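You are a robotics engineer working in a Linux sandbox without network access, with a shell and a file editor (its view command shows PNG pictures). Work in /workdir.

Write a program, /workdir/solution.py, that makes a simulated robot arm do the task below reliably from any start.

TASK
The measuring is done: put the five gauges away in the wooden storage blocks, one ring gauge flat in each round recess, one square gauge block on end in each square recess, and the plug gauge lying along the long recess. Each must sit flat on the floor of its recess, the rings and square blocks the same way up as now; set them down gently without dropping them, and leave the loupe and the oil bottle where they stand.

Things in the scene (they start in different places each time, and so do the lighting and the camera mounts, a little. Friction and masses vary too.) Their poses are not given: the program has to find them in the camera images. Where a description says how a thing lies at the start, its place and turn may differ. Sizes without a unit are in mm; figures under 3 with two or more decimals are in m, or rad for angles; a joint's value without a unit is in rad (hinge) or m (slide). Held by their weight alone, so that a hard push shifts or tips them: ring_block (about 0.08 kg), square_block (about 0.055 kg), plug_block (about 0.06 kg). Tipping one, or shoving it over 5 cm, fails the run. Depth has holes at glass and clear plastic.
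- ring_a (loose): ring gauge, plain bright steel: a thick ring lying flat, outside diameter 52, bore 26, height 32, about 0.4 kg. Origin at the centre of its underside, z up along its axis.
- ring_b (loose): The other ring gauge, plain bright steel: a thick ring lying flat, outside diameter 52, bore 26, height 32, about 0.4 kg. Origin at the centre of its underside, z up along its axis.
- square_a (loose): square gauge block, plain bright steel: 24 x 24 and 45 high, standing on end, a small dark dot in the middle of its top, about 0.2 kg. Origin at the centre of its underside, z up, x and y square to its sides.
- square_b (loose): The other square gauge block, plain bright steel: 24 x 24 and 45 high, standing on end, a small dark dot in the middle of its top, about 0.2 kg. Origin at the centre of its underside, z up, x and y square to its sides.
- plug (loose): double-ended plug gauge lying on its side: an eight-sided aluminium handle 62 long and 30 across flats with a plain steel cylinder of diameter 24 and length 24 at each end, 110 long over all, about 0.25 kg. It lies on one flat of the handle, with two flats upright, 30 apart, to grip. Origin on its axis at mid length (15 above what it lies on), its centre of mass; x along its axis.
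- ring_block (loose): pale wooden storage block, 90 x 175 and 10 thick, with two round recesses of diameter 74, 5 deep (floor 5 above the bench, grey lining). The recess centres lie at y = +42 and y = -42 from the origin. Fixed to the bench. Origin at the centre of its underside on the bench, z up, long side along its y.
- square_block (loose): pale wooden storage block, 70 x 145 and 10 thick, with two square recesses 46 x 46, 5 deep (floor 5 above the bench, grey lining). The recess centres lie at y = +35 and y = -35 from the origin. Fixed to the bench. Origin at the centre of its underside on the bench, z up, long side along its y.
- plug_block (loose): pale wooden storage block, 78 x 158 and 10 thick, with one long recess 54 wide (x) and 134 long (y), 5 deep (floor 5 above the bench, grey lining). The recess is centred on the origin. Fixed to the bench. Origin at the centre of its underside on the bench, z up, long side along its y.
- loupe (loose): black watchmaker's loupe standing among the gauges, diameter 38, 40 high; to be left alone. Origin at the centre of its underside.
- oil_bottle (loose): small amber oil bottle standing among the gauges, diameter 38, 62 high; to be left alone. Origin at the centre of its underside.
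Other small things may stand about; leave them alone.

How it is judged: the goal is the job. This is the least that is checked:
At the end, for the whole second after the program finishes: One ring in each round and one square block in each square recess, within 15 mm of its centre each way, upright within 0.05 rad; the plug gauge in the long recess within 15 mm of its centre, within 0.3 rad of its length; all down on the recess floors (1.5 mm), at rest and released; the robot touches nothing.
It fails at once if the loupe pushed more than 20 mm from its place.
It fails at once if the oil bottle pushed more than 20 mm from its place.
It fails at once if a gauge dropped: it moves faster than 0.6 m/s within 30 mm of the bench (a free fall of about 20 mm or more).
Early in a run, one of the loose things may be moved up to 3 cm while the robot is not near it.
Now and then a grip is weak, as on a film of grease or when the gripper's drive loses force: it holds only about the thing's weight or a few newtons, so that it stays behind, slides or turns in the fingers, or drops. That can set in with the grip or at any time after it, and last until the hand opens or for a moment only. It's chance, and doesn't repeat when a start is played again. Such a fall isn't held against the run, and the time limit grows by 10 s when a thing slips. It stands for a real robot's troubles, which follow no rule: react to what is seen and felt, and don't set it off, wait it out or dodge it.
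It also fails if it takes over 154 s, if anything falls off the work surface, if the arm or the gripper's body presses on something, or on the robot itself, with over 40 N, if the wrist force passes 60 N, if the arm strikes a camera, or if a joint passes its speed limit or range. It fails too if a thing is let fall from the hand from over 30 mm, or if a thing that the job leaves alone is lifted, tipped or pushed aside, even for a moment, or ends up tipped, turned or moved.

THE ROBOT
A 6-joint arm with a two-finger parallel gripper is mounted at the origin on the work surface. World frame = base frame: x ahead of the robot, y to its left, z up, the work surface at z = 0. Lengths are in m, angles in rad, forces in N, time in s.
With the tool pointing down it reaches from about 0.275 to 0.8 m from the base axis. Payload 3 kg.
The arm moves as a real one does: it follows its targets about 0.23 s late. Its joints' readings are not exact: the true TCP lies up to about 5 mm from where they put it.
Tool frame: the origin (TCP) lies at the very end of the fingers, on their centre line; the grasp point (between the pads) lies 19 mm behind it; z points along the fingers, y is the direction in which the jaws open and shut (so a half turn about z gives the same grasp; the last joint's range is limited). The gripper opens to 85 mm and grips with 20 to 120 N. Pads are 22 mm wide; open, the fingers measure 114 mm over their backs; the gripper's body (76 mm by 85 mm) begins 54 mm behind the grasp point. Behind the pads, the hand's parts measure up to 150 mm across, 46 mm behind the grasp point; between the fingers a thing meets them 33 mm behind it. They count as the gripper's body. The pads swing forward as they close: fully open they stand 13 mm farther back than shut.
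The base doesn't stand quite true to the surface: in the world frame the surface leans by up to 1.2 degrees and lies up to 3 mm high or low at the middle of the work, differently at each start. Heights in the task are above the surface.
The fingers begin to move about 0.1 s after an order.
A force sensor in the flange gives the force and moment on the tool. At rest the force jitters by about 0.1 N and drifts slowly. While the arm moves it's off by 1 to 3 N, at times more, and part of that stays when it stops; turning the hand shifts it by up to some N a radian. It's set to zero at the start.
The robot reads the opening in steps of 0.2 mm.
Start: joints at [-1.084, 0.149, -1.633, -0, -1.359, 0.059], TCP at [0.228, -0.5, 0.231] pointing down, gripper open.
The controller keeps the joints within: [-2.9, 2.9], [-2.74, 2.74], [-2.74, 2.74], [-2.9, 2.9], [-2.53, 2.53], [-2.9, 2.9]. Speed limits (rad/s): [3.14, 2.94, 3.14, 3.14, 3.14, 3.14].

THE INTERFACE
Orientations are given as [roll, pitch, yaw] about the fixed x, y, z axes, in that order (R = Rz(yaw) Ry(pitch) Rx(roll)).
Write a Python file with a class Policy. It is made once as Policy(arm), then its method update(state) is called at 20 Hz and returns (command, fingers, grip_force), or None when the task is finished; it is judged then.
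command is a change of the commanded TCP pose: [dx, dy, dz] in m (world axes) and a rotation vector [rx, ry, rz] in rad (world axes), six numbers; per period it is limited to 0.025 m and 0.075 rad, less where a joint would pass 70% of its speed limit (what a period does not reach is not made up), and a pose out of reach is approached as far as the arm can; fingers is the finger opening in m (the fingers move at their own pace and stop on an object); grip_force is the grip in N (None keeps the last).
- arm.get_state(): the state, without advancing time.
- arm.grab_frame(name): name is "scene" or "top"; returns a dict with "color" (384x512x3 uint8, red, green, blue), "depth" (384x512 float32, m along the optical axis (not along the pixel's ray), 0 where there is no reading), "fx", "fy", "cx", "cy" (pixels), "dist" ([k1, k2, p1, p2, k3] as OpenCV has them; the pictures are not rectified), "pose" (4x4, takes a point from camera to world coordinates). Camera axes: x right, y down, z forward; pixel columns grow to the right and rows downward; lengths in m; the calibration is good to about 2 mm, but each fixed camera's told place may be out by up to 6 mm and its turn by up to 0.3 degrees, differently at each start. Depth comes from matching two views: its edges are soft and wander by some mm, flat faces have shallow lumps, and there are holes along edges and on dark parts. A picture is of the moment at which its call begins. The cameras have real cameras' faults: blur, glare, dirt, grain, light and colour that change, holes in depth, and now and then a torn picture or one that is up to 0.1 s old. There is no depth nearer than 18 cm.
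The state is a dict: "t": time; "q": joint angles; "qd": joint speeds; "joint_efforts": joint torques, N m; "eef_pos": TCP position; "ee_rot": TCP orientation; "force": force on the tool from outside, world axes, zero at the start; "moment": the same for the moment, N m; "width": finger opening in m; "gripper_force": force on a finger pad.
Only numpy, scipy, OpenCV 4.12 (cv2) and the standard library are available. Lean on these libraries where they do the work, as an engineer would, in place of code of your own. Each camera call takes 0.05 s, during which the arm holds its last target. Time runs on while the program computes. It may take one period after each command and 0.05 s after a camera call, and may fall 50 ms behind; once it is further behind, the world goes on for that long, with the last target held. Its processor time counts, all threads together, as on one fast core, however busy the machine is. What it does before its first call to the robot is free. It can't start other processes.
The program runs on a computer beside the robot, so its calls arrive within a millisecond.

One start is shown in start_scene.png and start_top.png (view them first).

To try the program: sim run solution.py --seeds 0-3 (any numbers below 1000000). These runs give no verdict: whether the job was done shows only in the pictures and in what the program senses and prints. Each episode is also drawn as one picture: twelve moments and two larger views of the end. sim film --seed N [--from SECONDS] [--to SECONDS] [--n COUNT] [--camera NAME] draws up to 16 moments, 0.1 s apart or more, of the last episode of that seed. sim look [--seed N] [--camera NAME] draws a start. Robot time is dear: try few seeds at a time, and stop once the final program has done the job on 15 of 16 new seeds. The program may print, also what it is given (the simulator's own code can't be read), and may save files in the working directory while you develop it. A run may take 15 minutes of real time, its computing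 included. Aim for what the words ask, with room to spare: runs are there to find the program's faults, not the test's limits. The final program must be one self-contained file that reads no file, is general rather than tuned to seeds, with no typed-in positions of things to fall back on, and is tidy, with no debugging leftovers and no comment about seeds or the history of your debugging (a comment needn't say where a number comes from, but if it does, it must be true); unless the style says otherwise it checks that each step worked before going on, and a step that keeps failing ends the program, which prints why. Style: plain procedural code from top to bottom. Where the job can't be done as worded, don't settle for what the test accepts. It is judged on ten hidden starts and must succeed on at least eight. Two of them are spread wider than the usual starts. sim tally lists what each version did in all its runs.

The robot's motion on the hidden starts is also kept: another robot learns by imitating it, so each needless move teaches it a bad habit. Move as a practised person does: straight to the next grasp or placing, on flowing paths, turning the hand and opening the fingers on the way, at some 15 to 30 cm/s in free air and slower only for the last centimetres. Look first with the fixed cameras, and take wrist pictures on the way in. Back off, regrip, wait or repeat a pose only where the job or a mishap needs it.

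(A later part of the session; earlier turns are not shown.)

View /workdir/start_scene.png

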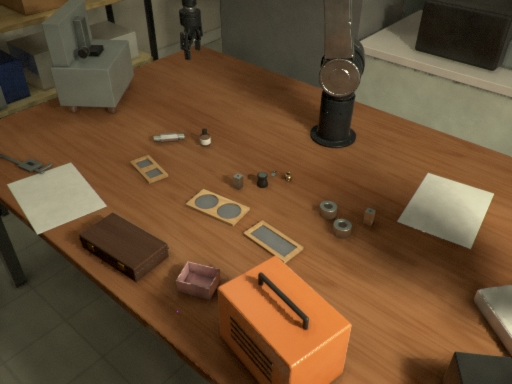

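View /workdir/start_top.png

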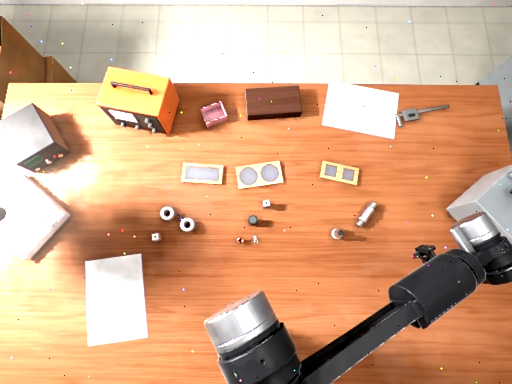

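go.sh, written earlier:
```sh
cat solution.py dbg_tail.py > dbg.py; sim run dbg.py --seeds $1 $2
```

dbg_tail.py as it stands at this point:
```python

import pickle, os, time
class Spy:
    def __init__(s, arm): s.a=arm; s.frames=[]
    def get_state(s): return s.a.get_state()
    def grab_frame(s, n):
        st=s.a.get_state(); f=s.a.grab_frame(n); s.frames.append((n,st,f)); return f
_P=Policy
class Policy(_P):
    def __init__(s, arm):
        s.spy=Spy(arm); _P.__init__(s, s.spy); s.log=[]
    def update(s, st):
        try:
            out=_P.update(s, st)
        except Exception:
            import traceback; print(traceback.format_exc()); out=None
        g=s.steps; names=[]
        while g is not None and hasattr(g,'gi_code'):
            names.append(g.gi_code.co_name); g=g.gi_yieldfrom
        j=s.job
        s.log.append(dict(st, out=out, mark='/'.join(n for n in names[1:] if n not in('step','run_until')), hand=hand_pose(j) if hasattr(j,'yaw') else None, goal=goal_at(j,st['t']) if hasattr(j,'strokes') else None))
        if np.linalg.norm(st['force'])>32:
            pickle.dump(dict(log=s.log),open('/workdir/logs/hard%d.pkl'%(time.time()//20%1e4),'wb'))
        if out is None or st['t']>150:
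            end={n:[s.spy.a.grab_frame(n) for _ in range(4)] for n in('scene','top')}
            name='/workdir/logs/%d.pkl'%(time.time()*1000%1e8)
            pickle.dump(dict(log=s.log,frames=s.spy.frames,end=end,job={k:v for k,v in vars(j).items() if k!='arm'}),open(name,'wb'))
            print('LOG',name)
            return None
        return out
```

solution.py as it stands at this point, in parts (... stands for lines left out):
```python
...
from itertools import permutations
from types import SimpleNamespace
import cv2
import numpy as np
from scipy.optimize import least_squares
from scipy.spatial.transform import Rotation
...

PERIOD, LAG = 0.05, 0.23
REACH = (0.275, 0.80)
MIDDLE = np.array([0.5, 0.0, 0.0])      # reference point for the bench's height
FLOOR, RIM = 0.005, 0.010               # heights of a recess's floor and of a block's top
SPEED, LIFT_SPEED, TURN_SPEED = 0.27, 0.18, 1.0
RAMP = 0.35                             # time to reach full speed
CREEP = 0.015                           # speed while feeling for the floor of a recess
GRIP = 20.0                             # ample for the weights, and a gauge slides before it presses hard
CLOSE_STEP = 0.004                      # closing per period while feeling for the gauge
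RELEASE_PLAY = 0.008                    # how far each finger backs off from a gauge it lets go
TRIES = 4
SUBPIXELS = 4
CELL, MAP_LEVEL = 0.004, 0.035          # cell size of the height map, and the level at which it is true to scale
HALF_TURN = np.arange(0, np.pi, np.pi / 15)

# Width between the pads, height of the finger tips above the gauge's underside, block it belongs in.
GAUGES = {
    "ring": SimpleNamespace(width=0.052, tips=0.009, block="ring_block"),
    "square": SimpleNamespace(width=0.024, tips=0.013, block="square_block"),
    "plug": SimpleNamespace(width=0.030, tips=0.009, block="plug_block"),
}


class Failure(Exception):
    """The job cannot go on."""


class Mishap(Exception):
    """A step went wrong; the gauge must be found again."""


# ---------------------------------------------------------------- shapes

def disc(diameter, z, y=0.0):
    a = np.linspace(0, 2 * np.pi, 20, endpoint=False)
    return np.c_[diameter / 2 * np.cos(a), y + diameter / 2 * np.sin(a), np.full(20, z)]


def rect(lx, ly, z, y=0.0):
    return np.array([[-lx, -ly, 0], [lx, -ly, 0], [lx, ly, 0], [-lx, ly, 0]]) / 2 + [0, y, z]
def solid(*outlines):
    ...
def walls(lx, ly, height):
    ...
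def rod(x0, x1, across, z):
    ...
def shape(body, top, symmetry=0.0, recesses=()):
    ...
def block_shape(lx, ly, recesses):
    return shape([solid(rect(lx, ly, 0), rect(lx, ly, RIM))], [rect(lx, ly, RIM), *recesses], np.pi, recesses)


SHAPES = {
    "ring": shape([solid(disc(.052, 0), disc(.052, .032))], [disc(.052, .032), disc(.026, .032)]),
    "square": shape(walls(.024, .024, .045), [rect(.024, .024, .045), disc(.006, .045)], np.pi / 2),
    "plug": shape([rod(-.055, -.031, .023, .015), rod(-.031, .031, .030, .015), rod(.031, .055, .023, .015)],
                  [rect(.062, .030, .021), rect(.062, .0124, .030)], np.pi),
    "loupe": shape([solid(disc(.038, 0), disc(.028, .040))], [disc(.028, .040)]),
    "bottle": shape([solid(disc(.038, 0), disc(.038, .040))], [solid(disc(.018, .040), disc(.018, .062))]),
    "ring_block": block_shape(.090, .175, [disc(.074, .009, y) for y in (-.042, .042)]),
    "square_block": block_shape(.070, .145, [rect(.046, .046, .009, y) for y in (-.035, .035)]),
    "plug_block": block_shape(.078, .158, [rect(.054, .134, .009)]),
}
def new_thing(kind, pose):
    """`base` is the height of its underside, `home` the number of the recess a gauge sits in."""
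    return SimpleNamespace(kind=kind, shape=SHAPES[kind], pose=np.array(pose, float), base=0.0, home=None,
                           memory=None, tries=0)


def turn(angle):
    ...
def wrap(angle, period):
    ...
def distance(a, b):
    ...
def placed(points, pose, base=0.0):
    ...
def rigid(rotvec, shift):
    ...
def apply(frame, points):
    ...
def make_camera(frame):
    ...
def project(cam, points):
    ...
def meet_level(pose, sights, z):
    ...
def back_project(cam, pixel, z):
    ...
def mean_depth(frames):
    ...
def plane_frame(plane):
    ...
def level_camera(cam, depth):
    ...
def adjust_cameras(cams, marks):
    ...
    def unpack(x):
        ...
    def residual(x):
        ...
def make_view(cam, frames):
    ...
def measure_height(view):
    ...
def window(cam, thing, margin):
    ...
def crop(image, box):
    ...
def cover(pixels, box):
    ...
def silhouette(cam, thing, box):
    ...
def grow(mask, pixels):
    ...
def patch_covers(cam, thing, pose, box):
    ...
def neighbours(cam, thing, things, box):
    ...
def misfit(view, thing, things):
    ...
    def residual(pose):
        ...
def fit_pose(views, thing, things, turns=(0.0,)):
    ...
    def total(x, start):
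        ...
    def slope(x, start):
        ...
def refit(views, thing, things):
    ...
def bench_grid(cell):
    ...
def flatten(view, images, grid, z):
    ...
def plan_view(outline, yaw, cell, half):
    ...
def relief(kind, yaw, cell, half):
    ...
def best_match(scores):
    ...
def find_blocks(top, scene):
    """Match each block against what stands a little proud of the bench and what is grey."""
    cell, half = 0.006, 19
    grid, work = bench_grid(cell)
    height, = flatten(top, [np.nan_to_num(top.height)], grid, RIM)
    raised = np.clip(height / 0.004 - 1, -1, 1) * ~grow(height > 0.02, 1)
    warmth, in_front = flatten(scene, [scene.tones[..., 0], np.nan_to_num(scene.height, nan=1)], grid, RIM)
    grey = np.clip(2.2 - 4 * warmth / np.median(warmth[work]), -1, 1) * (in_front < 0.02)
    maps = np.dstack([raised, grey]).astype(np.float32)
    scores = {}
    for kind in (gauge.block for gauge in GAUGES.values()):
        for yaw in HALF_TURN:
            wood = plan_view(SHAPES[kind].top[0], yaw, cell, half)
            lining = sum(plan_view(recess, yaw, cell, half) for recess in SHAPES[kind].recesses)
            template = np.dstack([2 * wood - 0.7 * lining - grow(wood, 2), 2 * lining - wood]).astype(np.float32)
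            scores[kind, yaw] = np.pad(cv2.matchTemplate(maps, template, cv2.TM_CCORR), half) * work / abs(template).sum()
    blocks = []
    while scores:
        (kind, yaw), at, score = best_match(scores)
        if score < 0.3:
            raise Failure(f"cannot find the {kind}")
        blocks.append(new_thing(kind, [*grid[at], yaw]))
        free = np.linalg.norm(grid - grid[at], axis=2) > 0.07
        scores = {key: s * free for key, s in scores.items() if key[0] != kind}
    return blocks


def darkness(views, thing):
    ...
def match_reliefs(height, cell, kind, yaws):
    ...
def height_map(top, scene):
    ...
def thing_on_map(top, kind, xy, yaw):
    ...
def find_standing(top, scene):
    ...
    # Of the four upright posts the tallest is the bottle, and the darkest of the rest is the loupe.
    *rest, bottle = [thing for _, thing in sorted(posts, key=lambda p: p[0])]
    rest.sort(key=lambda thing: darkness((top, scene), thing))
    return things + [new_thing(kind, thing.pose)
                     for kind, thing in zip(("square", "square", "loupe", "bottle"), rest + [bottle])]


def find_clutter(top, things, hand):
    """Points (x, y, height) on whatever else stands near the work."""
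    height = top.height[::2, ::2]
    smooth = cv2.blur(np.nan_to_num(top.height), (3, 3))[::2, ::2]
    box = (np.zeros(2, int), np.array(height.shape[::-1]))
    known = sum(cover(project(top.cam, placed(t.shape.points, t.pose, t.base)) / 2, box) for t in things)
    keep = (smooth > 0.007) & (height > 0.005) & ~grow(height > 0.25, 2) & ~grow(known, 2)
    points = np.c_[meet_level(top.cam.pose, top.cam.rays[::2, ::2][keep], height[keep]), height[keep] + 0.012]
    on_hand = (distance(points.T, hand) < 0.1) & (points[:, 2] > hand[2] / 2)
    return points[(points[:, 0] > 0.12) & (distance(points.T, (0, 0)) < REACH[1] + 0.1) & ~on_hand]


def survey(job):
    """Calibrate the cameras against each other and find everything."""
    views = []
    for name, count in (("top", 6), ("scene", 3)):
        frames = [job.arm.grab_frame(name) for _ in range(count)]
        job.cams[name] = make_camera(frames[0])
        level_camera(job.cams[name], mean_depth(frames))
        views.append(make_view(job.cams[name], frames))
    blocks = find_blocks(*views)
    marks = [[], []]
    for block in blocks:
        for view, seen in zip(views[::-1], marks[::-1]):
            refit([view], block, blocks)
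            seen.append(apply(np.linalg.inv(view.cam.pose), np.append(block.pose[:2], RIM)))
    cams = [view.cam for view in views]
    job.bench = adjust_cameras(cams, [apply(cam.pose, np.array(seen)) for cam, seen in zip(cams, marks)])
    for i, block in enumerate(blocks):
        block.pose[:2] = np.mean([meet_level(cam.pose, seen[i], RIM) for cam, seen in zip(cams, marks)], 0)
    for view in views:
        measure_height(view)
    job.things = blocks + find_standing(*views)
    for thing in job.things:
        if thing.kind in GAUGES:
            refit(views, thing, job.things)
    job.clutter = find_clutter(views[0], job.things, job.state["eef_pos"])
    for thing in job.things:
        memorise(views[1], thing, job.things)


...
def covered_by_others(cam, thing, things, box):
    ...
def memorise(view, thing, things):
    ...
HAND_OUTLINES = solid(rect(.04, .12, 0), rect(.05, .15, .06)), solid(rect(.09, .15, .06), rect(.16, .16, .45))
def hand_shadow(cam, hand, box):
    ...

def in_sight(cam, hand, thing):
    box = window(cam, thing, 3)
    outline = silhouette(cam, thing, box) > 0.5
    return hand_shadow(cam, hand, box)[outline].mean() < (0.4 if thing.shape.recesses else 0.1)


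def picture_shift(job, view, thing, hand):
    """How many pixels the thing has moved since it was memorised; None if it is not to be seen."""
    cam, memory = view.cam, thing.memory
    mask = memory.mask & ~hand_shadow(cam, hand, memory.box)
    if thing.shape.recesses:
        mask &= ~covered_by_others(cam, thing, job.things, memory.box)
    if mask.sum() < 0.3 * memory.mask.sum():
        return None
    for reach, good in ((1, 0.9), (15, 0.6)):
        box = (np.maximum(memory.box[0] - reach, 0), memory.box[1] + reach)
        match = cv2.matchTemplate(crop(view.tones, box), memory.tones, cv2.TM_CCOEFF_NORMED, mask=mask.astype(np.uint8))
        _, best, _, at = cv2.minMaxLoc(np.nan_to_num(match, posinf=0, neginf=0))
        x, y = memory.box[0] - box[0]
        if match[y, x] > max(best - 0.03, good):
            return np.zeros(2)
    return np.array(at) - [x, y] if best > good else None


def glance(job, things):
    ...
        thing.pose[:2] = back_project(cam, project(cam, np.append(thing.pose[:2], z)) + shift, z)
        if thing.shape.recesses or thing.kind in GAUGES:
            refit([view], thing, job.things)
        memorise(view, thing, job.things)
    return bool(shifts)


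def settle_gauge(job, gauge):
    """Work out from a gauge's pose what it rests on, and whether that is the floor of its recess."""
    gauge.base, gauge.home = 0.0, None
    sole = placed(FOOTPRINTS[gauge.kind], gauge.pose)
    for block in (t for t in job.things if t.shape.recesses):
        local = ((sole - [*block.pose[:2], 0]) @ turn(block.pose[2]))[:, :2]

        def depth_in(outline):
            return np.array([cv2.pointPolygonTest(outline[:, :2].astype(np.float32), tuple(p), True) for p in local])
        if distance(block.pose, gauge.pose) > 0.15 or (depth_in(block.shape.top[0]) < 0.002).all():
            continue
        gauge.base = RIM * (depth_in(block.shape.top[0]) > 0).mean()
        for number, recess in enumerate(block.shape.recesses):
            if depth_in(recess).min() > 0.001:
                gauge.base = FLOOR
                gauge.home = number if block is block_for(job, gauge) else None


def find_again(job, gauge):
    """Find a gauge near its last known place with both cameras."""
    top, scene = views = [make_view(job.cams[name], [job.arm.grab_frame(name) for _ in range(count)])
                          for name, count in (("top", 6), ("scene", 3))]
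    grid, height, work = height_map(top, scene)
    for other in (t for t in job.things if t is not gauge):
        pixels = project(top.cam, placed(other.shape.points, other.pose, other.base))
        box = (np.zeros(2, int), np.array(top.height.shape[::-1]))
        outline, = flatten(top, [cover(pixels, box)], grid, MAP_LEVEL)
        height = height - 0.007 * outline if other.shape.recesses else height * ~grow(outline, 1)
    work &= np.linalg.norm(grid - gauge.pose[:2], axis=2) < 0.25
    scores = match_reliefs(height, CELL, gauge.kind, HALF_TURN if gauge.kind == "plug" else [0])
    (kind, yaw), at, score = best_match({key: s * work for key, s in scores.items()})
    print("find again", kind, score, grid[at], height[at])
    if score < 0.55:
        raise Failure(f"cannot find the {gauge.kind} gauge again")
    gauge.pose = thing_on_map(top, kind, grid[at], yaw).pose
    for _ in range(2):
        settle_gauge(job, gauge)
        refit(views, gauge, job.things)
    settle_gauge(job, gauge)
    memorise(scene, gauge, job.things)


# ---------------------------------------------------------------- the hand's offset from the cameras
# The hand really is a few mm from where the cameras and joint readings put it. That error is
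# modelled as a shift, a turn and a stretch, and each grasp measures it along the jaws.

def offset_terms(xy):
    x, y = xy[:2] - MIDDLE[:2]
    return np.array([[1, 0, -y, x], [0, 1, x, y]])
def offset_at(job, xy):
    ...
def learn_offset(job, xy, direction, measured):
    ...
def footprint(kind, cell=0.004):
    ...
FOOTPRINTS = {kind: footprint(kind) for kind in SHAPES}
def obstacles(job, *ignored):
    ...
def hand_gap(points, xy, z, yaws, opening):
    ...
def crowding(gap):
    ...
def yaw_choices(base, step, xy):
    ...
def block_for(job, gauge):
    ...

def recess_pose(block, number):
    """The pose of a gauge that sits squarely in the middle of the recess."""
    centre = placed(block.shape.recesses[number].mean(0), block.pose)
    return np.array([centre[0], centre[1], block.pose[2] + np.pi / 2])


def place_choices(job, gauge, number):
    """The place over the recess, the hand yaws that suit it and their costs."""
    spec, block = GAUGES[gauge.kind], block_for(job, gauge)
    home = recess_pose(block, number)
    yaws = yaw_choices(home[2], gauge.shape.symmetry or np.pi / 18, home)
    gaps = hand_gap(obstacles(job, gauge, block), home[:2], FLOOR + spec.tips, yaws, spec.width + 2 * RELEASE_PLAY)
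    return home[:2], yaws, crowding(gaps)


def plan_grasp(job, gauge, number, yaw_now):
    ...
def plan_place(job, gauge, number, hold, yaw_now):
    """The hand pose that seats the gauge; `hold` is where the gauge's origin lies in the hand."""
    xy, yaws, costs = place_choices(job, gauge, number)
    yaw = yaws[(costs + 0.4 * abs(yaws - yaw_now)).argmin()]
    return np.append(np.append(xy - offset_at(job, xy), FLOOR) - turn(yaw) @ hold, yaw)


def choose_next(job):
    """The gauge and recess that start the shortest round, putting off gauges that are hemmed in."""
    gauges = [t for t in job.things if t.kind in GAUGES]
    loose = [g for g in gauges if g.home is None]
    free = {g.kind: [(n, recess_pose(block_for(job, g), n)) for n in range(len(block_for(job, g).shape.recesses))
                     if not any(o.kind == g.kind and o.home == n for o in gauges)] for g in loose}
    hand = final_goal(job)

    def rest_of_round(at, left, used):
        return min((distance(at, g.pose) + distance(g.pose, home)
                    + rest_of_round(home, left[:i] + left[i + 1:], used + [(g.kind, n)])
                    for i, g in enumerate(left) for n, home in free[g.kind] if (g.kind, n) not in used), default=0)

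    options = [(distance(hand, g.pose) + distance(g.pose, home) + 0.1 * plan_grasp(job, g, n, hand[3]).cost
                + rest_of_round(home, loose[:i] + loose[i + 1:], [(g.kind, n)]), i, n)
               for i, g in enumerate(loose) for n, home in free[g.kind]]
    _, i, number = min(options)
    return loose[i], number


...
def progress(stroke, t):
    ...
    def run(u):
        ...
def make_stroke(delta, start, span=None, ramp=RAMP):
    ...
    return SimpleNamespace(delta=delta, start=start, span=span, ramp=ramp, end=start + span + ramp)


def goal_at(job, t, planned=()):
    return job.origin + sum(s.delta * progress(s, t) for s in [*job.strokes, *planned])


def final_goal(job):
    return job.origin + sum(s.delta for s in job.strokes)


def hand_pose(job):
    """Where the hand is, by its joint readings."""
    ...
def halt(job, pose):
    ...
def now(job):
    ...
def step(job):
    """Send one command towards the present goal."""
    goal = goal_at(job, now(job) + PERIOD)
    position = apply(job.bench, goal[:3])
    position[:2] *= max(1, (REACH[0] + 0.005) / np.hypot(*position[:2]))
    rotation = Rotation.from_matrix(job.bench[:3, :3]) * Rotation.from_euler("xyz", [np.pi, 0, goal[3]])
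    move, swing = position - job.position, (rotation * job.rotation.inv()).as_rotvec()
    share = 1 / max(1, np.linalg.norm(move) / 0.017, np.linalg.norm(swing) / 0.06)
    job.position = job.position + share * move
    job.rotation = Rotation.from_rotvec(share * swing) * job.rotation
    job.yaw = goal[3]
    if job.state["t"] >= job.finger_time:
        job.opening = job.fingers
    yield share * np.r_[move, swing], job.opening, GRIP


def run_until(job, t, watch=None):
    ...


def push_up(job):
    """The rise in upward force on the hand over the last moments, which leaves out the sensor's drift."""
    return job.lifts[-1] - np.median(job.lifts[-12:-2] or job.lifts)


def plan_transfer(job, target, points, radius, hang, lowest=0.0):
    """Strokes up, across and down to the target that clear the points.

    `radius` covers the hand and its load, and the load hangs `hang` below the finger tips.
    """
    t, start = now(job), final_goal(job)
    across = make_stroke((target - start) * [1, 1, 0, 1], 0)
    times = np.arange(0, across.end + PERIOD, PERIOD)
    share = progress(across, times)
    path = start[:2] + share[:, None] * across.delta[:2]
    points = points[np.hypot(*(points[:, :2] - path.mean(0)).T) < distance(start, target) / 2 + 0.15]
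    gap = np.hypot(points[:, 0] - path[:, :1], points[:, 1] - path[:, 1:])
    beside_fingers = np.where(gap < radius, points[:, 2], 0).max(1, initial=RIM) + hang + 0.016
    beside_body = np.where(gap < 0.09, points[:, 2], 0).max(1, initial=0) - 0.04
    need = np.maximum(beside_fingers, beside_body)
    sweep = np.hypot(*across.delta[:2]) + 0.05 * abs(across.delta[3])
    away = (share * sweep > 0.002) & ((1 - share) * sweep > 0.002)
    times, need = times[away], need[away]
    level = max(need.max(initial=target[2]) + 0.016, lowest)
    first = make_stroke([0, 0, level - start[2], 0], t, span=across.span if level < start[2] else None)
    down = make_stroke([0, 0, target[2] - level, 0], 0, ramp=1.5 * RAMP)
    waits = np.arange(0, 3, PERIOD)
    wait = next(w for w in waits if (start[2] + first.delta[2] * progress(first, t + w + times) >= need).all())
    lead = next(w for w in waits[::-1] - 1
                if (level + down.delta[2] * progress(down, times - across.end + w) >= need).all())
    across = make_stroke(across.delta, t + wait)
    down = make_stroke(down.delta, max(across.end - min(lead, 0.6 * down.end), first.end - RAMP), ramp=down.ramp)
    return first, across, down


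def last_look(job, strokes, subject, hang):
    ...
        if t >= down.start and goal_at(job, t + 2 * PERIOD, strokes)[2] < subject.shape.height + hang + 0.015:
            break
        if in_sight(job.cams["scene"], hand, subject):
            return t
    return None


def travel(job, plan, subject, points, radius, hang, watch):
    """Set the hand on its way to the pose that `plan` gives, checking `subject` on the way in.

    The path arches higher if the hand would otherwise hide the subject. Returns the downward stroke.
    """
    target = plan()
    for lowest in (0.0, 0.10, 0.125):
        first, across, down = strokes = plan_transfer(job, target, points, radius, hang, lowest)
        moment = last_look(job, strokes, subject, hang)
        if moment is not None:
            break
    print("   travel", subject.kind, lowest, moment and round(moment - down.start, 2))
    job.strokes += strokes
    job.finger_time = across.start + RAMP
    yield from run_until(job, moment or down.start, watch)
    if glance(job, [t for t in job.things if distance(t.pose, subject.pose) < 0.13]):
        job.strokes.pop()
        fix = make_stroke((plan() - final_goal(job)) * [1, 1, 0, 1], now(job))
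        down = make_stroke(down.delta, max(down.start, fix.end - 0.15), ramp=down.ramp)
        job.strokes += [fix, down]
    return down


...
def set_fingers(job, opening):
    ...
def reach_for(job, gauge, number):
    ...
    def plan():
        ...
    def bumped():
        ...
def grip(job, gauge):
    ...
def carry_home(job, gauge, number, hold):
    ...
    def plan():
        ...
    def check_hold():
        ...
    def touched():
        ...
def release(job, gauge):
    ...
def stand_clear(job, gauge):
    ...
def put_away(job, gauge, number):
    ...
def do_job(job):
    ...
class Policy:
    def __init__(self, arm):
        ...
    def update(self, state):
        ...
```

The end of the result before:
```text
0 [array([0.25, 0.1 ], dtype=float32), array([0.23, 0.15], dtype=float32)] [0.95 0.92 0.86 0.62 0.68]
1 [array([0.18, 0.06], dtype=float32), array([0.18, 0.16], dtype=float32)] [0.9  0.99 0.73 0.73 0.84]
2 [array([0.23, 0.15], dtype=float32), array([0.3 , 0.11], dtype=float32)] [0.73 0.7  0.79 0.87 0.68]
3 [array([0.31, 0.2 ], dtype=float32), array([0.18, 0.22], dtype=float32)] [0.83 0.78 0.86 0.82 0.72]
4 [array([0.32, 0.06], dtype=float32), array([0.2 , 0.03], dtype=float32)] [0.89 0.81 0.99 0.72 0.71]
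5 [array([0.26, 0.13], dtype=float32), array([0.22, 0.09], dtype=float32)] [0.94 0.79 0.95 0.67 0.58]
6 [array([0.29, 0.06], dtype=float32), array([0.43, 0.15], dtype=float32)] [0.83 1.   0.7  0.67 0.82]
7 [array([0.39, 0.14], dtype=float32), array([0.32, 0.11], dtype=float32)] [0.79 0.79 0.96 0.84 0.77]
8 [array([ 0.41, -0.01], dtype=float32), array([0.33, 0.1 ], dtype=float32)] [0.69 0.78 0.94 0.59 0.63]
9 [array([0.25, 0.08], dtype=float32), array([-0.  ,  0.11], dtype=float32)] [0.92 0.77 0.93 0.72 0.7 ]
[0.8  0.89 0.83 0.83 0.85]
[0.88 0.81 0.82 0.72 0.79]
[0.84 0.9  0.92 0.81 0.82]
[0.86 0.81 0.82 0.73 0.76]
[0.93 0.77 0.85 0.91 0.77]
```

```bash
cd /workdir; python3 - <<'E'
s=open('solution.py').read()
def sub(a,b,new):
    global s
    i=s.index(a); j=s.index(b,i) if b else len(s)
    s=s[:i]+new+s[j:]
def rep(a,b):
    global s
    assert a in s,a
    s=s.replace(a,b)
rep('TRIES = 4','TILT = np.pi / 4                        # the hand swings from +TILT to -TILT to turn a square block over\nTRIES = 6')
rep('''    "plug": SimpleNamespace(width=0.030''','''    "fallen square": SimpleNamespace(width=0.024, tips=0.009, block="square_block"),
    "plug": SimpleNamespace(width=0.030''')
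rep('''    "plug": shape([rod''','''    "fallen square": shape(walls(.045, .024, .024), [rect(.045, .024, .024)], np.pi),
    "plug": shape([rod''')
rep("for kind in (gauge.block for gauge in GAUGES.values()):","for kind in (kind for kind in SHAPES if SHAPES[kind].recesses):")
rep('''memory=None, tries=0)
''','''memory=None, inverted=False)


def become(thing, kind):
    thing.kind, thing.shape = kind, SHAPES[kind]
''')
rep('''def find_clutter(''','''def dot_contrast(views, square):
    """How much darker the middle of a square block's top is than the rest of it."""
    spots = placed(solid([[0, 0, .045]], disc(.016, .045)), square.pose, square.base)
    total = 0.0
    for view in views:
        pixels = project(view.cam, spots)[None].astype(np.float32)
        centre, *around = cv2.remap(view.tones, pixels, None, cv2.INTER_LINEAR)[0, :, 2]
        total += np.median(around) - centre
    return total


def find_clutter(''')
rep('''            refit(views, thing, job.things)
    job.clutter''','''            refit(views, thing, job.things)
        if thing.kind == "square":
            thing.dot = dot_contrast(views, thing)
    job.clutter''')
sub('def picture_shift','def settle_gauge','''def match_memory(job, view, thing, hand):
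    """How many pixels the thing has moved since it was memorised, and how alike it still looks (1 at best)."""
    cam, memory = view.cam, thing.memory
    mask = memory.mask & ~hand_shadow(cam, hand, memory.box)
    if thing.shape.recesses:
        mask &= ~covered_by_others(cam, thing, job.things, memory.box)
    if mask.sum() < 0.3 * memory.mask.sum():
        return np.zeros(2), 0.0
    for reach, good in ((1, 0.9), (15, -1.0)):
        box = (np.maximum(memory.box[0] - reach, 0), memory.box[1] + reach)
        match = cv2.matchTemplate(crop(view.tones, box), memory.tones, cv2.TM_CCOEFF_NORMED, mask=mask.astype(np.uint8))
        _, best, _, at = cv2.minMaxLoc(np.nan_to_num(match, posinf=0, neginf=0))
        x, y = memory.box[0] - box[0]
        if match[y, x] > max(best - 0.03, good):
            return np.zeros(2), best
    return np.array(at) - [x, y], best


def glance(job, subject=None, likeness=ALIKE):
    """Check the things in the scene camera's sight and follow those that have moved. Returns those.

    The subject, a gauge about to be grasped, must be recognised.
    """
    cam, hand = job.cams["scene"], hand_pose(job)
    doubtful = [t for t in job.things if t.memory and (t is subject or in_sight(cam, hand, t))]
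    for _ in range(2):                                         # the second picture rules out a torn one
        if not doubtful:
            return []
        view = make_view(cam, [job.arm.grab_frame("scene")])
        results = [(t, *match_memory(job, view, t, hand_pose(job))) for t in doubtful]
        job.DBG.append((job.state["t"], [(t.kind, t is subject, shift, alike) for t, shift, alike in results]))
        moved = [(t, shift) for t, shift, alike in results if shift.any() and alike > ALIKE]
        missing = [t for t, _, alike in results if t is subject and alike < likeness]
        doubtful = [t for t, _ in moved] + missing
    if missing:
        raise Mishap("it is not where it was")
    for thing, shift in moved:
        print(f"the {thing.kind} has moved", shift, job.state["t"])
        z = thing.base + thing.shape.height / 2
        thing.pose[:2] = back_project(cam, project(cam, np.append(thing.pose[:2], z)) + shift, z)
        if thing.shape.recesses or thing.kind in GAUGES:
            refit([view], thing, job.things)
        memorise(view, thing, job.things)
    return doubtful


def seems_gone(view, gauge):
    """Whether the camera sees bare bench or block where the gauge should stand."""
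    box = window(view.cam, gauge, 1)
    heights = crop(view.height, box)[silhouette(view.cam, gauge, box) > 0.5]
    return np.mean(heights < gauge.base + 0.5 * gauge.shape.height) > 0.9


''')
rep("HALF_TURN = np","ALIKE, UNCHANGED = 0.65, 0.85           # picture correlations: the same thing; the same thing, standing as it did\nHALF_TURN = np")
rep("gauge.home = number if block is block_for(job, gauge) else None","gauge.home = number if block is block_for(job, gauge) and gauge.kind != \"fallen square\" else None")
sub('def find_again','# ---------------------------------------------------------------- the hand\'s offset','''def find_again(job, views, gauge):
    """Find a gauge near its last known place with both cameras, and see which way up it is."""
    top, scene = views
    grid, height, work = height_map(top, scene)
    pixels = project(top.cam, np.dstack([grid, np.full(work.shape, MAP_LEVEL)])).astype(np.float32)
    box = (np.zeros(2, int), np.array(top.height.shape[::-1]))
    for other in (t for t in job.things if t is not gauge and distance(t.pose, gauge.pose) < 0.4):
        outline = cv2.remap(silhouette(top.cam, other, box), pixels, None, cv2.INTER_LINEAR)
        height = height - 0.007 * outline if other.shape.recesses else height * ~grow(outline, 1)
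    away = np.linalg.norm(grid - gauge.pose[:2], axis=2)
    scores = {}
    for kind in ("square", "fallen square") if "square" in gauge.kind else (gauge.kind,):
        scores.update(match_reliefs(height, CELL, kind, HALF_TURN if SHAPES[kind].symmetry == np.pi else [0]))
    (kind, yaw), at, score = best_match({key: (s - 0.5 * away) * work for key, s in scores.items()})
    print("find again", kind, score, grid[at], height[at], {k[0]: round(float(max(v[at] for kk, v in scores.items() if kk[0] == k[0])), 2) for k in scores})
    if score < 0.45:
        raise Failure(f"cannot find the {gauge.kind} gauge again")
    become(gauge, kind)
    gauge.pose = thing_on_map(top, kind, grid[at], yaw).pose
    for _ in range(2):
        settle_gauge(job, gauge)
        refit(views, gauge, job.things)
    settle_gauge(job, gauge)
    gauge.inverted = kind == "square" and dot_contrast(views, gauge) < 0.3 * gauge.dot
    if kind == "square": print("dot", dot_contrast(views, gauge), gauge.dot)
    if gauge.inverted:
        gauge.home = None
    memorise(scene, gauge, job.things)
    print("  ->", gauge.pose, gauge.base, gauge.home, gauge.inverted)


''')
sub('def place_choices','def choose_next','''def recess_berth(job, gauge, number):
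    """A berth is a place to set a gauge down: its pose, floor height, the yaw step that fits, and its block."""
    block = block_for(job, gauge)
    return SimpleNamespace(pose=lambda: recess_pose(block, number), floor=FLOOR, block=block,
                           step=gauge.shape.symmetry or np.pi / 18)


def place_choices(job, gauge, berth):
    """The place of the berth, the hand yaws that suit it and their costs."""
    spec, pose = GAUGES[gauge.kind], berth.pose()
    yaws = yaw_choices(pose[2], berth.step, pose)
    gaps = hand_gap(obstacles(job, gauge, berth.block), pose[:2], berth.floor + spec.tips, yaws,
                    spec.width + 2 * RELEASE_PLAY)
    return pose[:2], yaws, crowding(gaps)


def plan_grasp(job, gauge, berth, yaw_now):
    """The hand pose and opening with room for the fingers at both ends and little turning, and its cost."""
    spec = GAUGES[gauge.kind]
    _, place_yaws, place_costs = place_choices(job, gauge, berth)
    yaws = yaw_choices(gauge.pose[2], gauge.shape.symmetry or np.pi / 18, gauge.pose)
    turning = 0.3 * abs(yaws - yaw_now) + (0.4 * abs(yaws[:, None] - place_yaws) + place_costs).min(1)
    points, plans = obstacles(job, gauge), []
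    xy, z = gauge.pose[:2] - offset_at(job, gauge.pose), gauge.base + spec.tips
    for play, narrow_cost in ((0.016, 0.0), (0.013, 0.4), (0.010, 1.5)):
        opening = spec.width + 2 * play
        costs = turning + narrow_cost + crowding(hand_gap(points, gauge.pose[:2], z, yaws, opening))
        plans.append(SimpleNamespace(cost=costs.min(), opening=opening, hand=np.array([*xy, z, yaws[costs.argmin()]])))
    return min(plans, key=lambda plan: plan.cost)


def plan_place(job, gauge, berth, hold, yaw_now):
    """The hand pose that seats the gauge; `hold` is where the gauge's origin lies in the hand."""
    xy, yaws, costs = place_choices(job, gauge, berth)
    yaw = yaws[(costs + 0.4 * abs(yaws - yaw_now)).argmin()]
    return np.append(np.append(xy - offset_at(job, xy), berth.floor) - turn(yaw) @ hold, yaw)


def room_to_turn_over(points, pose):
    """Whether the hand can lean both ways along the pose's x axis. Across the arm, its wrist bends freely."""
    along, aside, _ = abs((points - [*pose[:2], 0]) @ turn(pose[2])).T
    crosswise = abs(wrap(pose[2] - np.arctan2(pose[1], pose[0]) - np.pi / 2, np.pi)) < 0.6
    in_the_way = (aside < 0.075) & (points[:, 2] > along - 0.065)
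    return crosswise and 0.36 < distance(pose, (0, 0)) < 0.68 and not in_the_way.any()


def bench_berth(job, gauge):
    """The nearest free place on the bench for turning a square block over."""
    grid, work = bench_grid(0.02)
    points = obstacles(job, gauge)
    for x, y in sorted(grid[work & (grid[..., 0] > 0.25)], key=lambda xy: distance(xy, gauge.pose)):
        pose = np.array([x, y, np.arctan2(y, x) + np.pi / 2])
        if room_to_turn_over(points, pose):
            return SimpleNamespace(pose=lambda: pose, floor=0.0, block=None, step=np.pi)
    raise Failure("there is no room to stand the square block up")


''')
rep("+ 0.1 * plan_grasp(job, g, n, hand[3]).cost\n","\n                + 0.1 * plan_grasp(job, g, recess_berth(job, g, n), hand[3]).cost\n")
rep("distance(g.pose, home) \n","distance(g.pose, home)\n")
rep('''    rotation = Rotation.from_matrix(job.bench[:3, :3]) * Rotation.from_euler("xyz", [np.pi, 0, goal[3]])''',
'''    rotation = Rotation.from_matrix(job.bench[:3, :3]) * Rotation.from_euler("xyz", [np.pi, tilt_at(job, t), goal[3]])''')
rep("    goal = goal_at(job, now(job) + PERIOD)\n","    t = now(job) + PERIOD\n    goal = goal_at(job, t)\n")
rep('''def final_goal(job):''','''def tilt_at(job, t):
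    """The hand's lean about the line of its jaws."""
    return sum(s.delta * progress(s, t) for s in job.tilts)


def lean(job, tilt, start):
    """Add a stroke that leans the hand, and return when it ends."""
    delta = tilt - sum(s.delta for s in job.tilts)
    job.tilts.append(make_stroke(delta, start, span=max(abs(delta) / (0.8 * TURN_SPEED), PERIOD)))
    return job.tilts[-1].end


def final_goal(job):''')
rep('''    beside_fingers = np.where''','''    gap -= 0.03 if t < UNSETTLED else 0.0
    beside_fingers = np.where''')
rep('TRIES = 6','UNSETTLED = 15.0                        # early on a thing may be moved, so paths give it a wider berth\nTRIES = 6')
rep("hang, lowest=0.0):","hang, lowest=0.0, rise=0.0):")
rep("""and the load hangs `hang` below the finger tips.
""","""and the load hangs `hang` below the finger tips.
    The hand sets off sideways only above the height `rise`, and crosses no lower than `lowest`.
""")
rep("    times, need = times[away], need[away]\n","    need = np.maximum(need, rise * (share * sweep < 0.02))\n    times, need = times[away], need[away]\n")
sub('def travel',None,'''def travel(job, plan, subject, watch, likeness=None, **transfer):
    """Set the hand on its way to the pose that `plan` gives, checking `subject` on the way in.

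    The path arches higher if the hand would otherwise hide the subject. Returns the strokes across and down.
    """
    target = plan()
    for lowest in (0.0, 0.10, 0.125):
        _, across, down = strokes = plan_transfer(job, target, lowest=lowest, **transfer)
        moment = last_look(job, strokes, subject, transfer["hang"]) if subject else down.start
        if moment is not None:
            break
    if moment is None or lowest: print("   travel", subject.kind, lowest, moment and round(moment - down.start, 2))
    job.strokes += strokes
    job.finger_time = across.start + RAMP
    if (yield from run_until(job, moment or down.start, watch)):
        return across, down
    moved = glance(job, subject, likeness) if likeness and moment else glance(job)
    if any(distance(t.pose, target) < 0.15 for t in moved):
        job.strokes.pop()
        across = make_stroke((plan() - final_goal(job)) * [1, 1, 0, 1], now(job))
        down = make_stroke(down.delta, max(down.start, across.end - 0.15), ramp=down.ramp)
        job.strokes += [across, down]
    return across, down


# ---------------------------------------------------------------- handling a gauge

def set_fingers(job, opening):
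    job.fingers, job.finger_time = opening, 0.0


def check_bump(job):
    if push_up(job) > 7:
        raise Mishap("the fingers bumped into something")


def reach_for(job, gauge, berth, likeness=ALIKE):
    """Bring the open fingers down on both sides of the gauge."""
    def plan():
        grasp = plan_grasp(job, gauge, berth, final_goal(job)[3])
        job.fingers = grasp.opening
        return grasp.hand

    _, down = yield from travel(job, plan, gauge, None, likeness, points=obstacles(job),
                                radius=GAUGES[gauge.kind].width / 2 + 0.045, hang=0.0)
    yield from run_until(job, down.start + LAG)
    yield from run_until(job, down.end + 0.1, lambda: check_bump(job))


def grip(job, gauge):
    """Close on the gauge and return where its origin lies in the hand.

    The finger that touches first tells how far off centre the hand stood.
    """
    width = GAUGES[gauge.kind].width
    along, jaws = turn(final_goal(job)[3]).T[:2]
    deadline = now(job) + 1.5
    twists, widths = [], []
    while job.state["gripper_force"] < 0.5 * GRIP or not widths or abs(job.state["width"] - widths[-1]) > 0.0005:
        if job.state["width"] < width - 0.006:
            raise Mishap("the fingers closed on nothing")
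        if job.state["t"] > deadline:
            raise LeftBehind("the grip is weak")
        twists.append(job.state["moment"] @ along)
        widths.append(job.state["width"])
        set_fingers(job, job.fingers - CLOSE_STEP if job.fingers > width - CLOSE_STEP else 0.0)
        yield from step(job)
    set_fingers(job, 0.0)
    if abs(job.state["width"] - width) > 0.004:
        raise Mishap("it is not square in the fingers")
    twists = np.array(twists) - np.median(twists[:5])
    first = next((i for i in range(4, len(widths)) if abs(twists[i]) > 0.06 and widths[i] > width + 0.001), None)
    aside = 0.0 if first is None else -np.sign(twists[first]) * ((widths[first] + widths[first - 1]) / 2 - width) / 2
    hand = hand_pose(job)
    print(gauge.kind, "t %.1f" % job.state["t"], "aside %.1f" % (aside * 1000), "w %.1f" % (job.state["width"] * 1000), (offset_at(job, hand) * 1000).round(1), jaws[:2].round(2))
    learn_offset(job, hand, jaws[:2], jaws[:2] @ (gauge.pose[:2] - hand[:2]) - aside)
    ahead = along[:2] @ (gauge.pose[:2] - hand[:2] - offset_at(job, hand))
    return np.array([ahead, 0, gauge.base - hand[2]])


def check_hold(job, gauge):
    if job.state["width"] < GAUGES[gauge.kind].width - 0.012:
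        hand = hand_pose(job)
        if distance(hand, gauge.pose) < 0.06:
            raise LeftBehind("it slipped out of the fingers")
        gauge.pose[:2] = hand[:2]
        raise Mishap("it fell out of the fingers")


def feel_for_floor(job, gauge, floor, start):
    """Creep down until the gauge touches; `floor` is the hand's height at which it should."""
    drop = final_goal(job)[2] - floor + 0.006
    creep = make_stroke([0, 0, -drop, 0], start, span=drop / CREEP, ramp=0.15)
    job.strokes.append(creep)
    if not (yield from run_until(job, creep.end + 0.4, lambda: check_hold(job, gauge) or push_up(job) > 4)):
        raise Mishap("it did not touch down")
    hand = hand_pose(job)
    print("   touch %.1f" % ((hand[2] - floor) * 1000), ((hand - final_goal(job))[:2] * 1000).round(1), "t %.1f" % job.state["t"])
    halt(job, hand)
    return hand[2] - floor


def carry(job, gauge, berth, hold):
    """Carry the gauge to the berth and lower it until it touches. Returns how far above the floor that was."""
    width, pinch, start = job.state["width"], job.state["gripper_force"], hand_pose(job)
    job.heading = berth.pose()[:2] - gauge.pose[:2]

    def plan():
        return plan_place(job, gauge, berth, hold, final_goal(job)[3]) + [0, 0, HOVER, 0]

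    def sliding():
        check_hold(job, gauge)
        return abs(job.state["width"] - width) > 0.0007 or abs(job.state["gripper_force"] - pinch) > 6

    # A gauge that stays behind is not dragged over if the tips are above it before the hand sets off.
    across, down = yield from travel(job, plan, berth.block, lambda: check_hold(job, gauge),
                                     points=obstacles(job, gauge), radius=gauge.shape.radius + 0.025,
                                     hang=-hold[2], rise=gauge.base + gauge.shape.height)
    floor = final_goal(job)[2] - HOVER
    if (yield from run_until(job, down.end - 0.3, sliding)):
        print(f"{gauge.kind} gauge: it has slid in the fingers", job.state["t"], job.state["width"] - width, job.state["gripper_force"] - pinch)
        job.strokes.pop()
        drop = min(down.delta[2] + gauge.shape.height + hold[2] - 0.008, 0)
        down = make_stroke([0, 0, drop, 0], max(across.end - 0.2, now(job)), ramp=down.ramp)
        job.strokes.append(down)
        yield from run_until(job, down.end - 0.3, lambda: check_hold(job, gauge))
    above_floor = yield from feel_for_floor(job, gauge, floor, down.end - 0.3)
    gauge.pose = np.append(berth.pose()[:2], gauge.pose[2] + final_goal(job)[3] - start[3])
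    gauge.base, gauge.memory = berth.floor, None
    return above_floor


def release(job):
    set_fingers(job, job.state["width"] + 2 * RELEASE_PLAY)
    yield from step(job)
    glance(job)
    if not (yield from run_until(job, now(job) + 1.0, lambda: job.state["width"] > job.fingers - 1.6 * RELEASE_PLAY)):
        raise Failure("the fingers do not open")


def move_gauge(job, gauge, berth, likeness=ALIKE):
    yield from reach_for(job, gauge, berth, likeness)
    hold = yield from grip(job, gauge)
    above_floor = yield from carry(job, gauge, berth, hold)
    yield from release(job)
    if above_floor > 0.0035:
        raise Mishap("it touched down too high")


def turn_over(job, gauge):
    """Turn a square block a quarter turn, so that the end its x axis points to comes on top."""
    lying = gauge.kind == "fallen square"
    before, after = (0.014, 0.0245) if lying else (0.0245, 0.014)       # the tips' height, a little above its centre
    yaw = yaw_choices(gauge.pose[2], 2 * np.pi, gauge.pose)[0]
    target = np.array([*gauge.pose[:2] - offset_at(job, gauge.pose), before, yaw])
    first, across, down = plan_transfer(job, target, obstacles(job), 0.1, 0.0, lowest=0.075)
    down = make_stroke(down.delta, max(lean(job, TILT, max(first.end, across.end - 1.0)), across.end) - 0.2, ramp=down.ramp)
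    job.strokes += [first, across, down]
    job.fingers, job.finger_time = GAUGES[gauge.kind].width + 0.03, first.end
    yield from run_until(job, down.start + LAG)
    yield from run_until(job, down.end + 0.1, lambda: check_bump(job))
    yield from grip(job, gauge)
    up = make_stroke([0, 0, 0.045 - before, 0], now(job))
    down = make_stroke([0, 0, after + HOVER - 0.045, 0], lean(job, -TILT, up.end - 0.2) - 0.3)
    job.strokes += [up, down]
    yield from run_until(job, down.end, lambda: check_hold(job, gauge))
    yield from feel_for_floor(job, gauge, after - 0.002, down.end)
    become(gauge, "square" if lying else "fallen square")
    yield from release(job)


def stand_up(job, gauge):
    """Stand a square block that has toppled on the end without the dot."""
    if gauge.inverted:
        gauge.pose[2] = yaw_choices(gauge.pose[2], np.pi / 2, gauge.pose).max()
    elif turn(gauge.pose[2])[:2, 0] @ job.heading < 0:         # its top most likely fell the way it was going
        gauge.pose[2] += np.pi
    if gauge.base or not room_to_turn_over(obstacles(job, gauge), gauge.pose):
        berth = bench_berth(job, gauge)
        yield from move_gauge(job, gauge, berth)
        if gauge.inverted:
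            gauge.pose[2] = berth.pose()[2]
    if gauge.inverted:
        yield from turn_over(job, gauge)
    yield from turn_over(job, gauge)


def look_again(job, gauge):
    """Swing the hand aside, and find the gauge and any put away near it."""
    hand = hand_pose(job)
    bearing = np.arctan2(gauge.pose[1], gauge.pose[0])
    bearing += 0.6 if bearing < -0.45 else -0.6
    radius = np.clip(distance(hand, (0, 0)), 0.35, 0.5)
    target = np.array([radius * np.cos(bearing), radius * np.sin(bearing), 0.11,
                       bearing + np.clip(hand[3] - bearing, -2, 2)])
    first, across, _ = plan_transfer(job, target, obstacles(job), 0.1, 0.0)
    job.strokes += [first, across]
    upright = lean(job, 0.0, across.start)
    yield from run_until(job, max(first.end, across.end, upright))
    views = [make_view(job.cams[name], [job.arm.grab_frame(name) for _ in range(count)])
             for name, count in (("scene", 3), ("top", 6))][::-1]
    find_again(job, views, gauge)
    for other in [t for t in job.things if t is not gauge and t.kind in GAUGES and distance(t.pose, gauge.pose) < 0.08]:
        find_again(job, views, other)


# ---------------------------------------------------------------- the job

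def put_away(job, gauge, number):
    """Put the gauge in its recess, starting again after each mishap."""
    likeness = ALIKE
    for _ in range(TRIES):
        try:
            if gauge.inverted or gauge.kind == "fallen square":
                yield from stand_up(job, gauge)
            else:
                yield from move_gauge(job, gauge, recess_berth(job, gauge, number), likeness)
                gauge.home = number
                return
        except Mishap as mishap:
            print(f"{gauge.kind} gauge: {mishap}", job.state["t"])
            halt(job, hand_pose(job))
            set_fingers(job, max(job.state["width"], GAUGES[gauge.kind].width + 2 * RELEASE_PLAY))
            if isinstance(mishap, LeftBehind) and gauge.memory and not tilt_at(job, now(job)):
                likeness = UNCHANGED
                yield from step(job)
                continue
        yield from look_again(job, gauge)
        likeness = ALIKE
        if gauge.home is not None:
            return
    raise Failure(f"the {gauge.kind} gauge is not in its recess after {TRIES} tries")


def do_job(job):
    survey(job)
    job.state = state = job.arm.get_state()
    job.position, job.rotation = np.array(state["eef_pos"]), Rotation.from_euler("xyz", state["ee_rot"])
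    job.yaw = state["ee_rot"][2]
    halt(job, hand_pose(job))
    gauges = [t for t in job.things if t.kind in GAUGES]
    for _ in range(TRIES):
        while any(g.home is None for g in gauges):
            yield from put_away(job, *choose_next(job))
        job.strokes.append(make_stroke([0, 0, max(0.12 - final_goal(job)[2], 0), 0], now(job)))
        yield from run_until(job, job.strokes[-1].end)
        view = make_view(job.cams["scene"], [job.arm.grab_frame("scene") for _ in range(3)])
        for gauge in [g for g in gauges if seems_gone(view, g)]:
            print(f"{gauge.kind} gauge: it is not seen in its recess")
            yield from look_again(job, gauge)
        if all(g.home is not None for g in gauges):
            print("all five gauges are put away")
            return
    raise Failure("the gauges do not stay in their recesses")


class Policy:
    def __init__(self, arm):
        self.job = SimpleNamespace(arm=arm, cams={}, lifts=[], tilts=[], fingers=0.085, opening=0.085, finger_time=0.0,
                                   heading=np.zeros(2), offset=np.zeros(4), doubt=0.004 ** 2 * np.eye(4), DBG=[])
        self.steps = do_job(self.job)

    def update(self, state):
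        self.job.state = state
        self.job.lifts.append(state["force"][2])
        try:
            return next(self.steps, None)
        except Failure as failure:
            print("stopped:", failure)
            return None
''')
rep('''    """A step went wrong; the gauge must be found again."""
''','''    """A step went wrong; the gauge must be found again."""


class LeftBehind(Mishap):
    """The grip failed while the gauge was still at its place."""
''')
rep("CREEP = 0.015   ","HOVER = 0.010                           # height above the floor at which a gauge slows to a creep\nCREEP = 0.015   ")
# a toppled square counts with the squares when choosing
rep('''    free = {g.kind: [(n, recess_pose(block_for(job, g), n)) for n in range(len(block_for(job, g).shape.recesses))
                     if not any(o.kind == g.kind and o.home == n for o in gauges)] for g in loose}''','''    free = {g.kind: [(n, recess_pose(block_for(job, g), n)) for n in range(len(block_for(job, g).shape.recesses))
                     if not any(o.home == n and block_for(job, o) is block_for(job, g) for o in gauges)] for g in loose}''')
open('solution.py','w').write(s)
d=open('dbg_tail.py').read()
d=d.replace("s.frames.append((n,st,f))","s.frames.append((n,st,dict(f,depth=f['depth'].astype(np.float16))))").replace("frames=s.spy.frames","frames=s.spy.frames[:60]").replace(">32",">40")
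open('dbg_tail.py','w').write(d)
E
sh go.sh 4-9
```

```text
seed 4: ran (41.28 s, 0.43 s of it while the program computed)
  peaks (forces smoothed over 0.04 s; joint_speed as a share of its limit): {'wrist_N': 24.22, 'joint_speed': 0.41}
  printed:
    square t 4.1 aside 0.0 w 23.7 [0. 0.] [-0.47  0.88]
    the ring_block has moved [5 1] 5.4833
       touch -0.2 [ 0.2 -0.3] t 7.2
    ring t 11.0 aside 0.0 w 51.3 [-0.1  0.3] [0.17 0.98]
       touch 1.1 [ 0.8 -0.7] t 15.5
    square t 18.1 aside 0.0 w 23.7 [-0.6  0.1] [0.75 0.66]
    square gauge: it slipped out of the fingers 18.8333
       travel square 0.125 0.25
    the square has moved [1 0] 19.4833
    square t 21.8 aside 0.0 w 23.7 [-0.5  0.1] [0.85 0.53]
       touch -0.2 [ 0.3 -0.3] t 24.8
    plug t 29.1 aside 0.0 w 29.5 [-0.7 -0.3] [-0.68  0.73]
       touch 0.4 [0.5 0.5] t 31.5
    the plug_block has moved [ 0 -1] 32.5333
    ring t 34.2 aside 0.0 w 50.2 [-1.  -0.2] [-1.  0.]
       touch -0.2 [ 0.9 -0.5] t 38.3
    all five gauges are put away
    LOG /workdir/logs/20855373.pkl
seed 5: ran (33.18 s, 0.43 s of it while the program computed)
  peaks (forces smoothed over 0.04 s; joint_speed as a share of its limit): {'wrist_N': 26.54, 'joint_speed': 0.29}
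  printed:
    ring t 3.4 aside 0.0 w 51.5 [0. 0.] [0.94 0.34]
    the square has moved [-7  1] 5.5333
       touch 1.4 [0.4 0.1] t 7.1
    plug t 11.1 aside 0.0 w 29.5 [-0.1 -0. ] [-0.72  0.7 ]
       touch -0.5 [ 0.8 -0.3] t 14.6
    ring t 17.1 aside 0.0 w 50.9 [-0.2  0.1] [-0.98  0.17]
       touch 0.9 [0.2 0.3] t 19.3
    square t 22.1 aside 0.0 w 23.7 [-0.4  0.1] [-0.87 -0.48]
       touch 0.8 [ 0.8 -0.2] t 25.8
    square t 28.1 aside 2.2 w 24.2 [-0.4 -0. ] [-0.98  0.21]
       touch 0.5 [ 0.8 -0.6] t 30.3
    all five gauges are put away
    LOG /workdir/logs/20836503.pkl
seed 6: ran (33.69 s, 0.44 s of it while the program computed)
  peaks (forces smoothed over 0.04 s; joint_speed as a share of its limit): {'wrist_N': 20.23, 'joint_speed': 0.4}
  printed:
    ring t 3.0 aside 0.0 w 51.7 [0. 0.] [0.94 0.34]
    the ring_block has moved [ 1 -5] 5.7417
       touch 0.9 [ 0.3 -0.2] t 7.8
       travel square 0.125 0.35
    square t 11.2 aside 0.0 w 23.7 [-0.2 -0.1] [-0.13  0.99]
       touch -1.0 [ 1.  -0.4] t 14.6
    square t 17.4 aside 0.0 w 23.7 [-0.2  0. ] [-0.67  0.74]
       touch 2.2 [0.8 0.1] t 19.8
    plug t 22.5 aside 0.0 w 29.5 [-0.5  0.4] [-0.64  0.77]
       touch 0.6 [ 1.1 -0.1] t 25.8
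    ring t 28.2 aside 0.0 w 51.5 [-0.7  0.4] [-0.98 -0.17]
       touch 0.9 [0.8 0.3] t 30.7
    all five gauges are put away
    LOG /workdir/logs/20840615.pkl
seed 7: ran (34.53 s, 0.42 s of it while the program computed)
  peaks (forces smoothed over 0.04 s; joint_speed as a share of its limit): {'wrist_N': 20.12, 'joint_speed': 0.29}
  printed:
    ring t 3.7 aside 0.0 w 50.9 [0. 0.] [0.94 0.34]
    the plug_block has moved [-4  4] 5.925
       touch 0.8 [0.8 0.2] t 7.7
    square t 10.4 aside 0.0 w 23.7 [-0.2 -0.1] [0.54 0.84]
       touch -0.6 [2.1 0.1] t 14.0
       travel ring 0.125 0.55
    ring t 16.7 aside 0.0 w 52.2 [-0.3 -0.2] [-0.5   0.87]
       touch 0.8 [ 0.5 -0. ] t 19.0
       travel plug 0.125 0.55
    plug t 21.7 aside 0.0 w 29.5 [-0.5 -0. ] [-0.67  0.74]
       touch 0.5 [ 0.6 -0.5] t 25.5
       travel square 0.125 0.4
    square t 28.2 aside 0.0 w 23.7 [-0.4  0.1] [-0.88  0.47]
       touch 0.0 [ 1.1 -0.2] t 31.6
    all five gauges are put away
    LOG /workdir/logs/20838122.pkl
seed 8: ran (35.53 s, 0.38 s of it while the program computed)
  peaks (forces smoothed over 0.04 s; joint_speed as a share of its limit): {'wrist_N': 21.24, 'joint_speed': 0.34}
  printed:
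    square t 3.0 aside 0.0 w 24.6 [0. 0.] [ 1.   -0.05]
    the ring_block has moved [-3  3] 5.425
       touch 1.1 [0.7 0. ] t 7.1
       travel ring 0.125 0.4
    ring t 9.7 aside 0.0 w 51.5 [-0.2  0. ] [1. 0.]
       touch -0.2 [ 0.8 -0.3] t 12.9
       travel ring 0.125 0.5
    ring t 15.6 aside 0.0 w 51.9 [-0.3  0. ] [1. 0.]
       touch 0.2 [ 1.  -0.9] t 17.8
    square t 20.7 aside 0.0 w 24.4 [-0.4 -0. ] [0.93 0.36]
       touch 1.4 [0.8 0.2] t 24.4
       travel plug 0.1 -0.1
    plug t 29.3 aside 0.0 w 29.5 [-0.5 -0.4] [-0.98  0.21]
       touch -0.8 [ 1.3 -0. ] t 32.6
    all five gauges are put away
    LOG /workdir/logs/20892904.pkl
seed 9: ran (39.15 s, 0.4 s of it while the program computed)
  peaks (forces smoothed over 0.04 s; joint_speed as a share of its limit): {'wrist_N': 18.49, 'joint_speed': 0.39}
  printed:
    the ring has moved [9 1] 2.3
    square t 4.0 aside 0.0 w 23.7 [0. 0.] [-0.39  0.92]
    square gauge: it slipped out of the fingers 4.7
       travel square 0.1 0.25
    the square has moved [2 0] 5.25
    square t 7.5 aside 0.0 w 23.7 [-0.2  0.5] [-0.53  0.85]
       touch 0.1 [ 1.  -0.2] t 10.7
    plug t 13.6 aside 0.0 w 29.5 [-0.3  0.5] [-0.94  0.34]
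       touch 1.0 [ 0.9 -0.5] t 16.5
    ring t 19.2 aside 0.0 w 51.3 [-0.6  0.4] [-0.98  0.17]
    ring gauge: it slipped out of the fingers 19.85
       travel ring 0.1 0.3
    the ring has moved [1 0] 20.55
    ring t 22.8 aside 0.0 w 50.2 [-0.9  0.3] [-0.98  0.17]
       touch -0.1 [0.9 0.2] t 25.9
    ring t 28.6 aside 0.0 w 51.9 [-0.8  0.2] [-0.98  0.17]
       touch -0.0 [1.7 0.9] t 30.9
       travel square 0.125 None
    square t 33.5 aside -5.1 w 24.0 [-1.   0.2] [-0.72  0.69]
       touch 0.6 [ 0.8 -0.3] t 36.2
    all five gauges are put away
    LOG /workdir/logs/20921862.pkl
seed 4 drawn, picture: /workdir/pics/film_24_4.png
seed 5 drawn, picture: /workdir/pics/film_24_5.png
seed 6 drawn, picture: /workdir/pics/film_24_6.png
seed 7 drawn, picture: /workdir/pics/film_24_7.png
seed 8 drawn, picture: /workdir/pics/film_24_8.png
seed 9 drawn, picture: /workdir/pics/film_24_9.png
6 run
```

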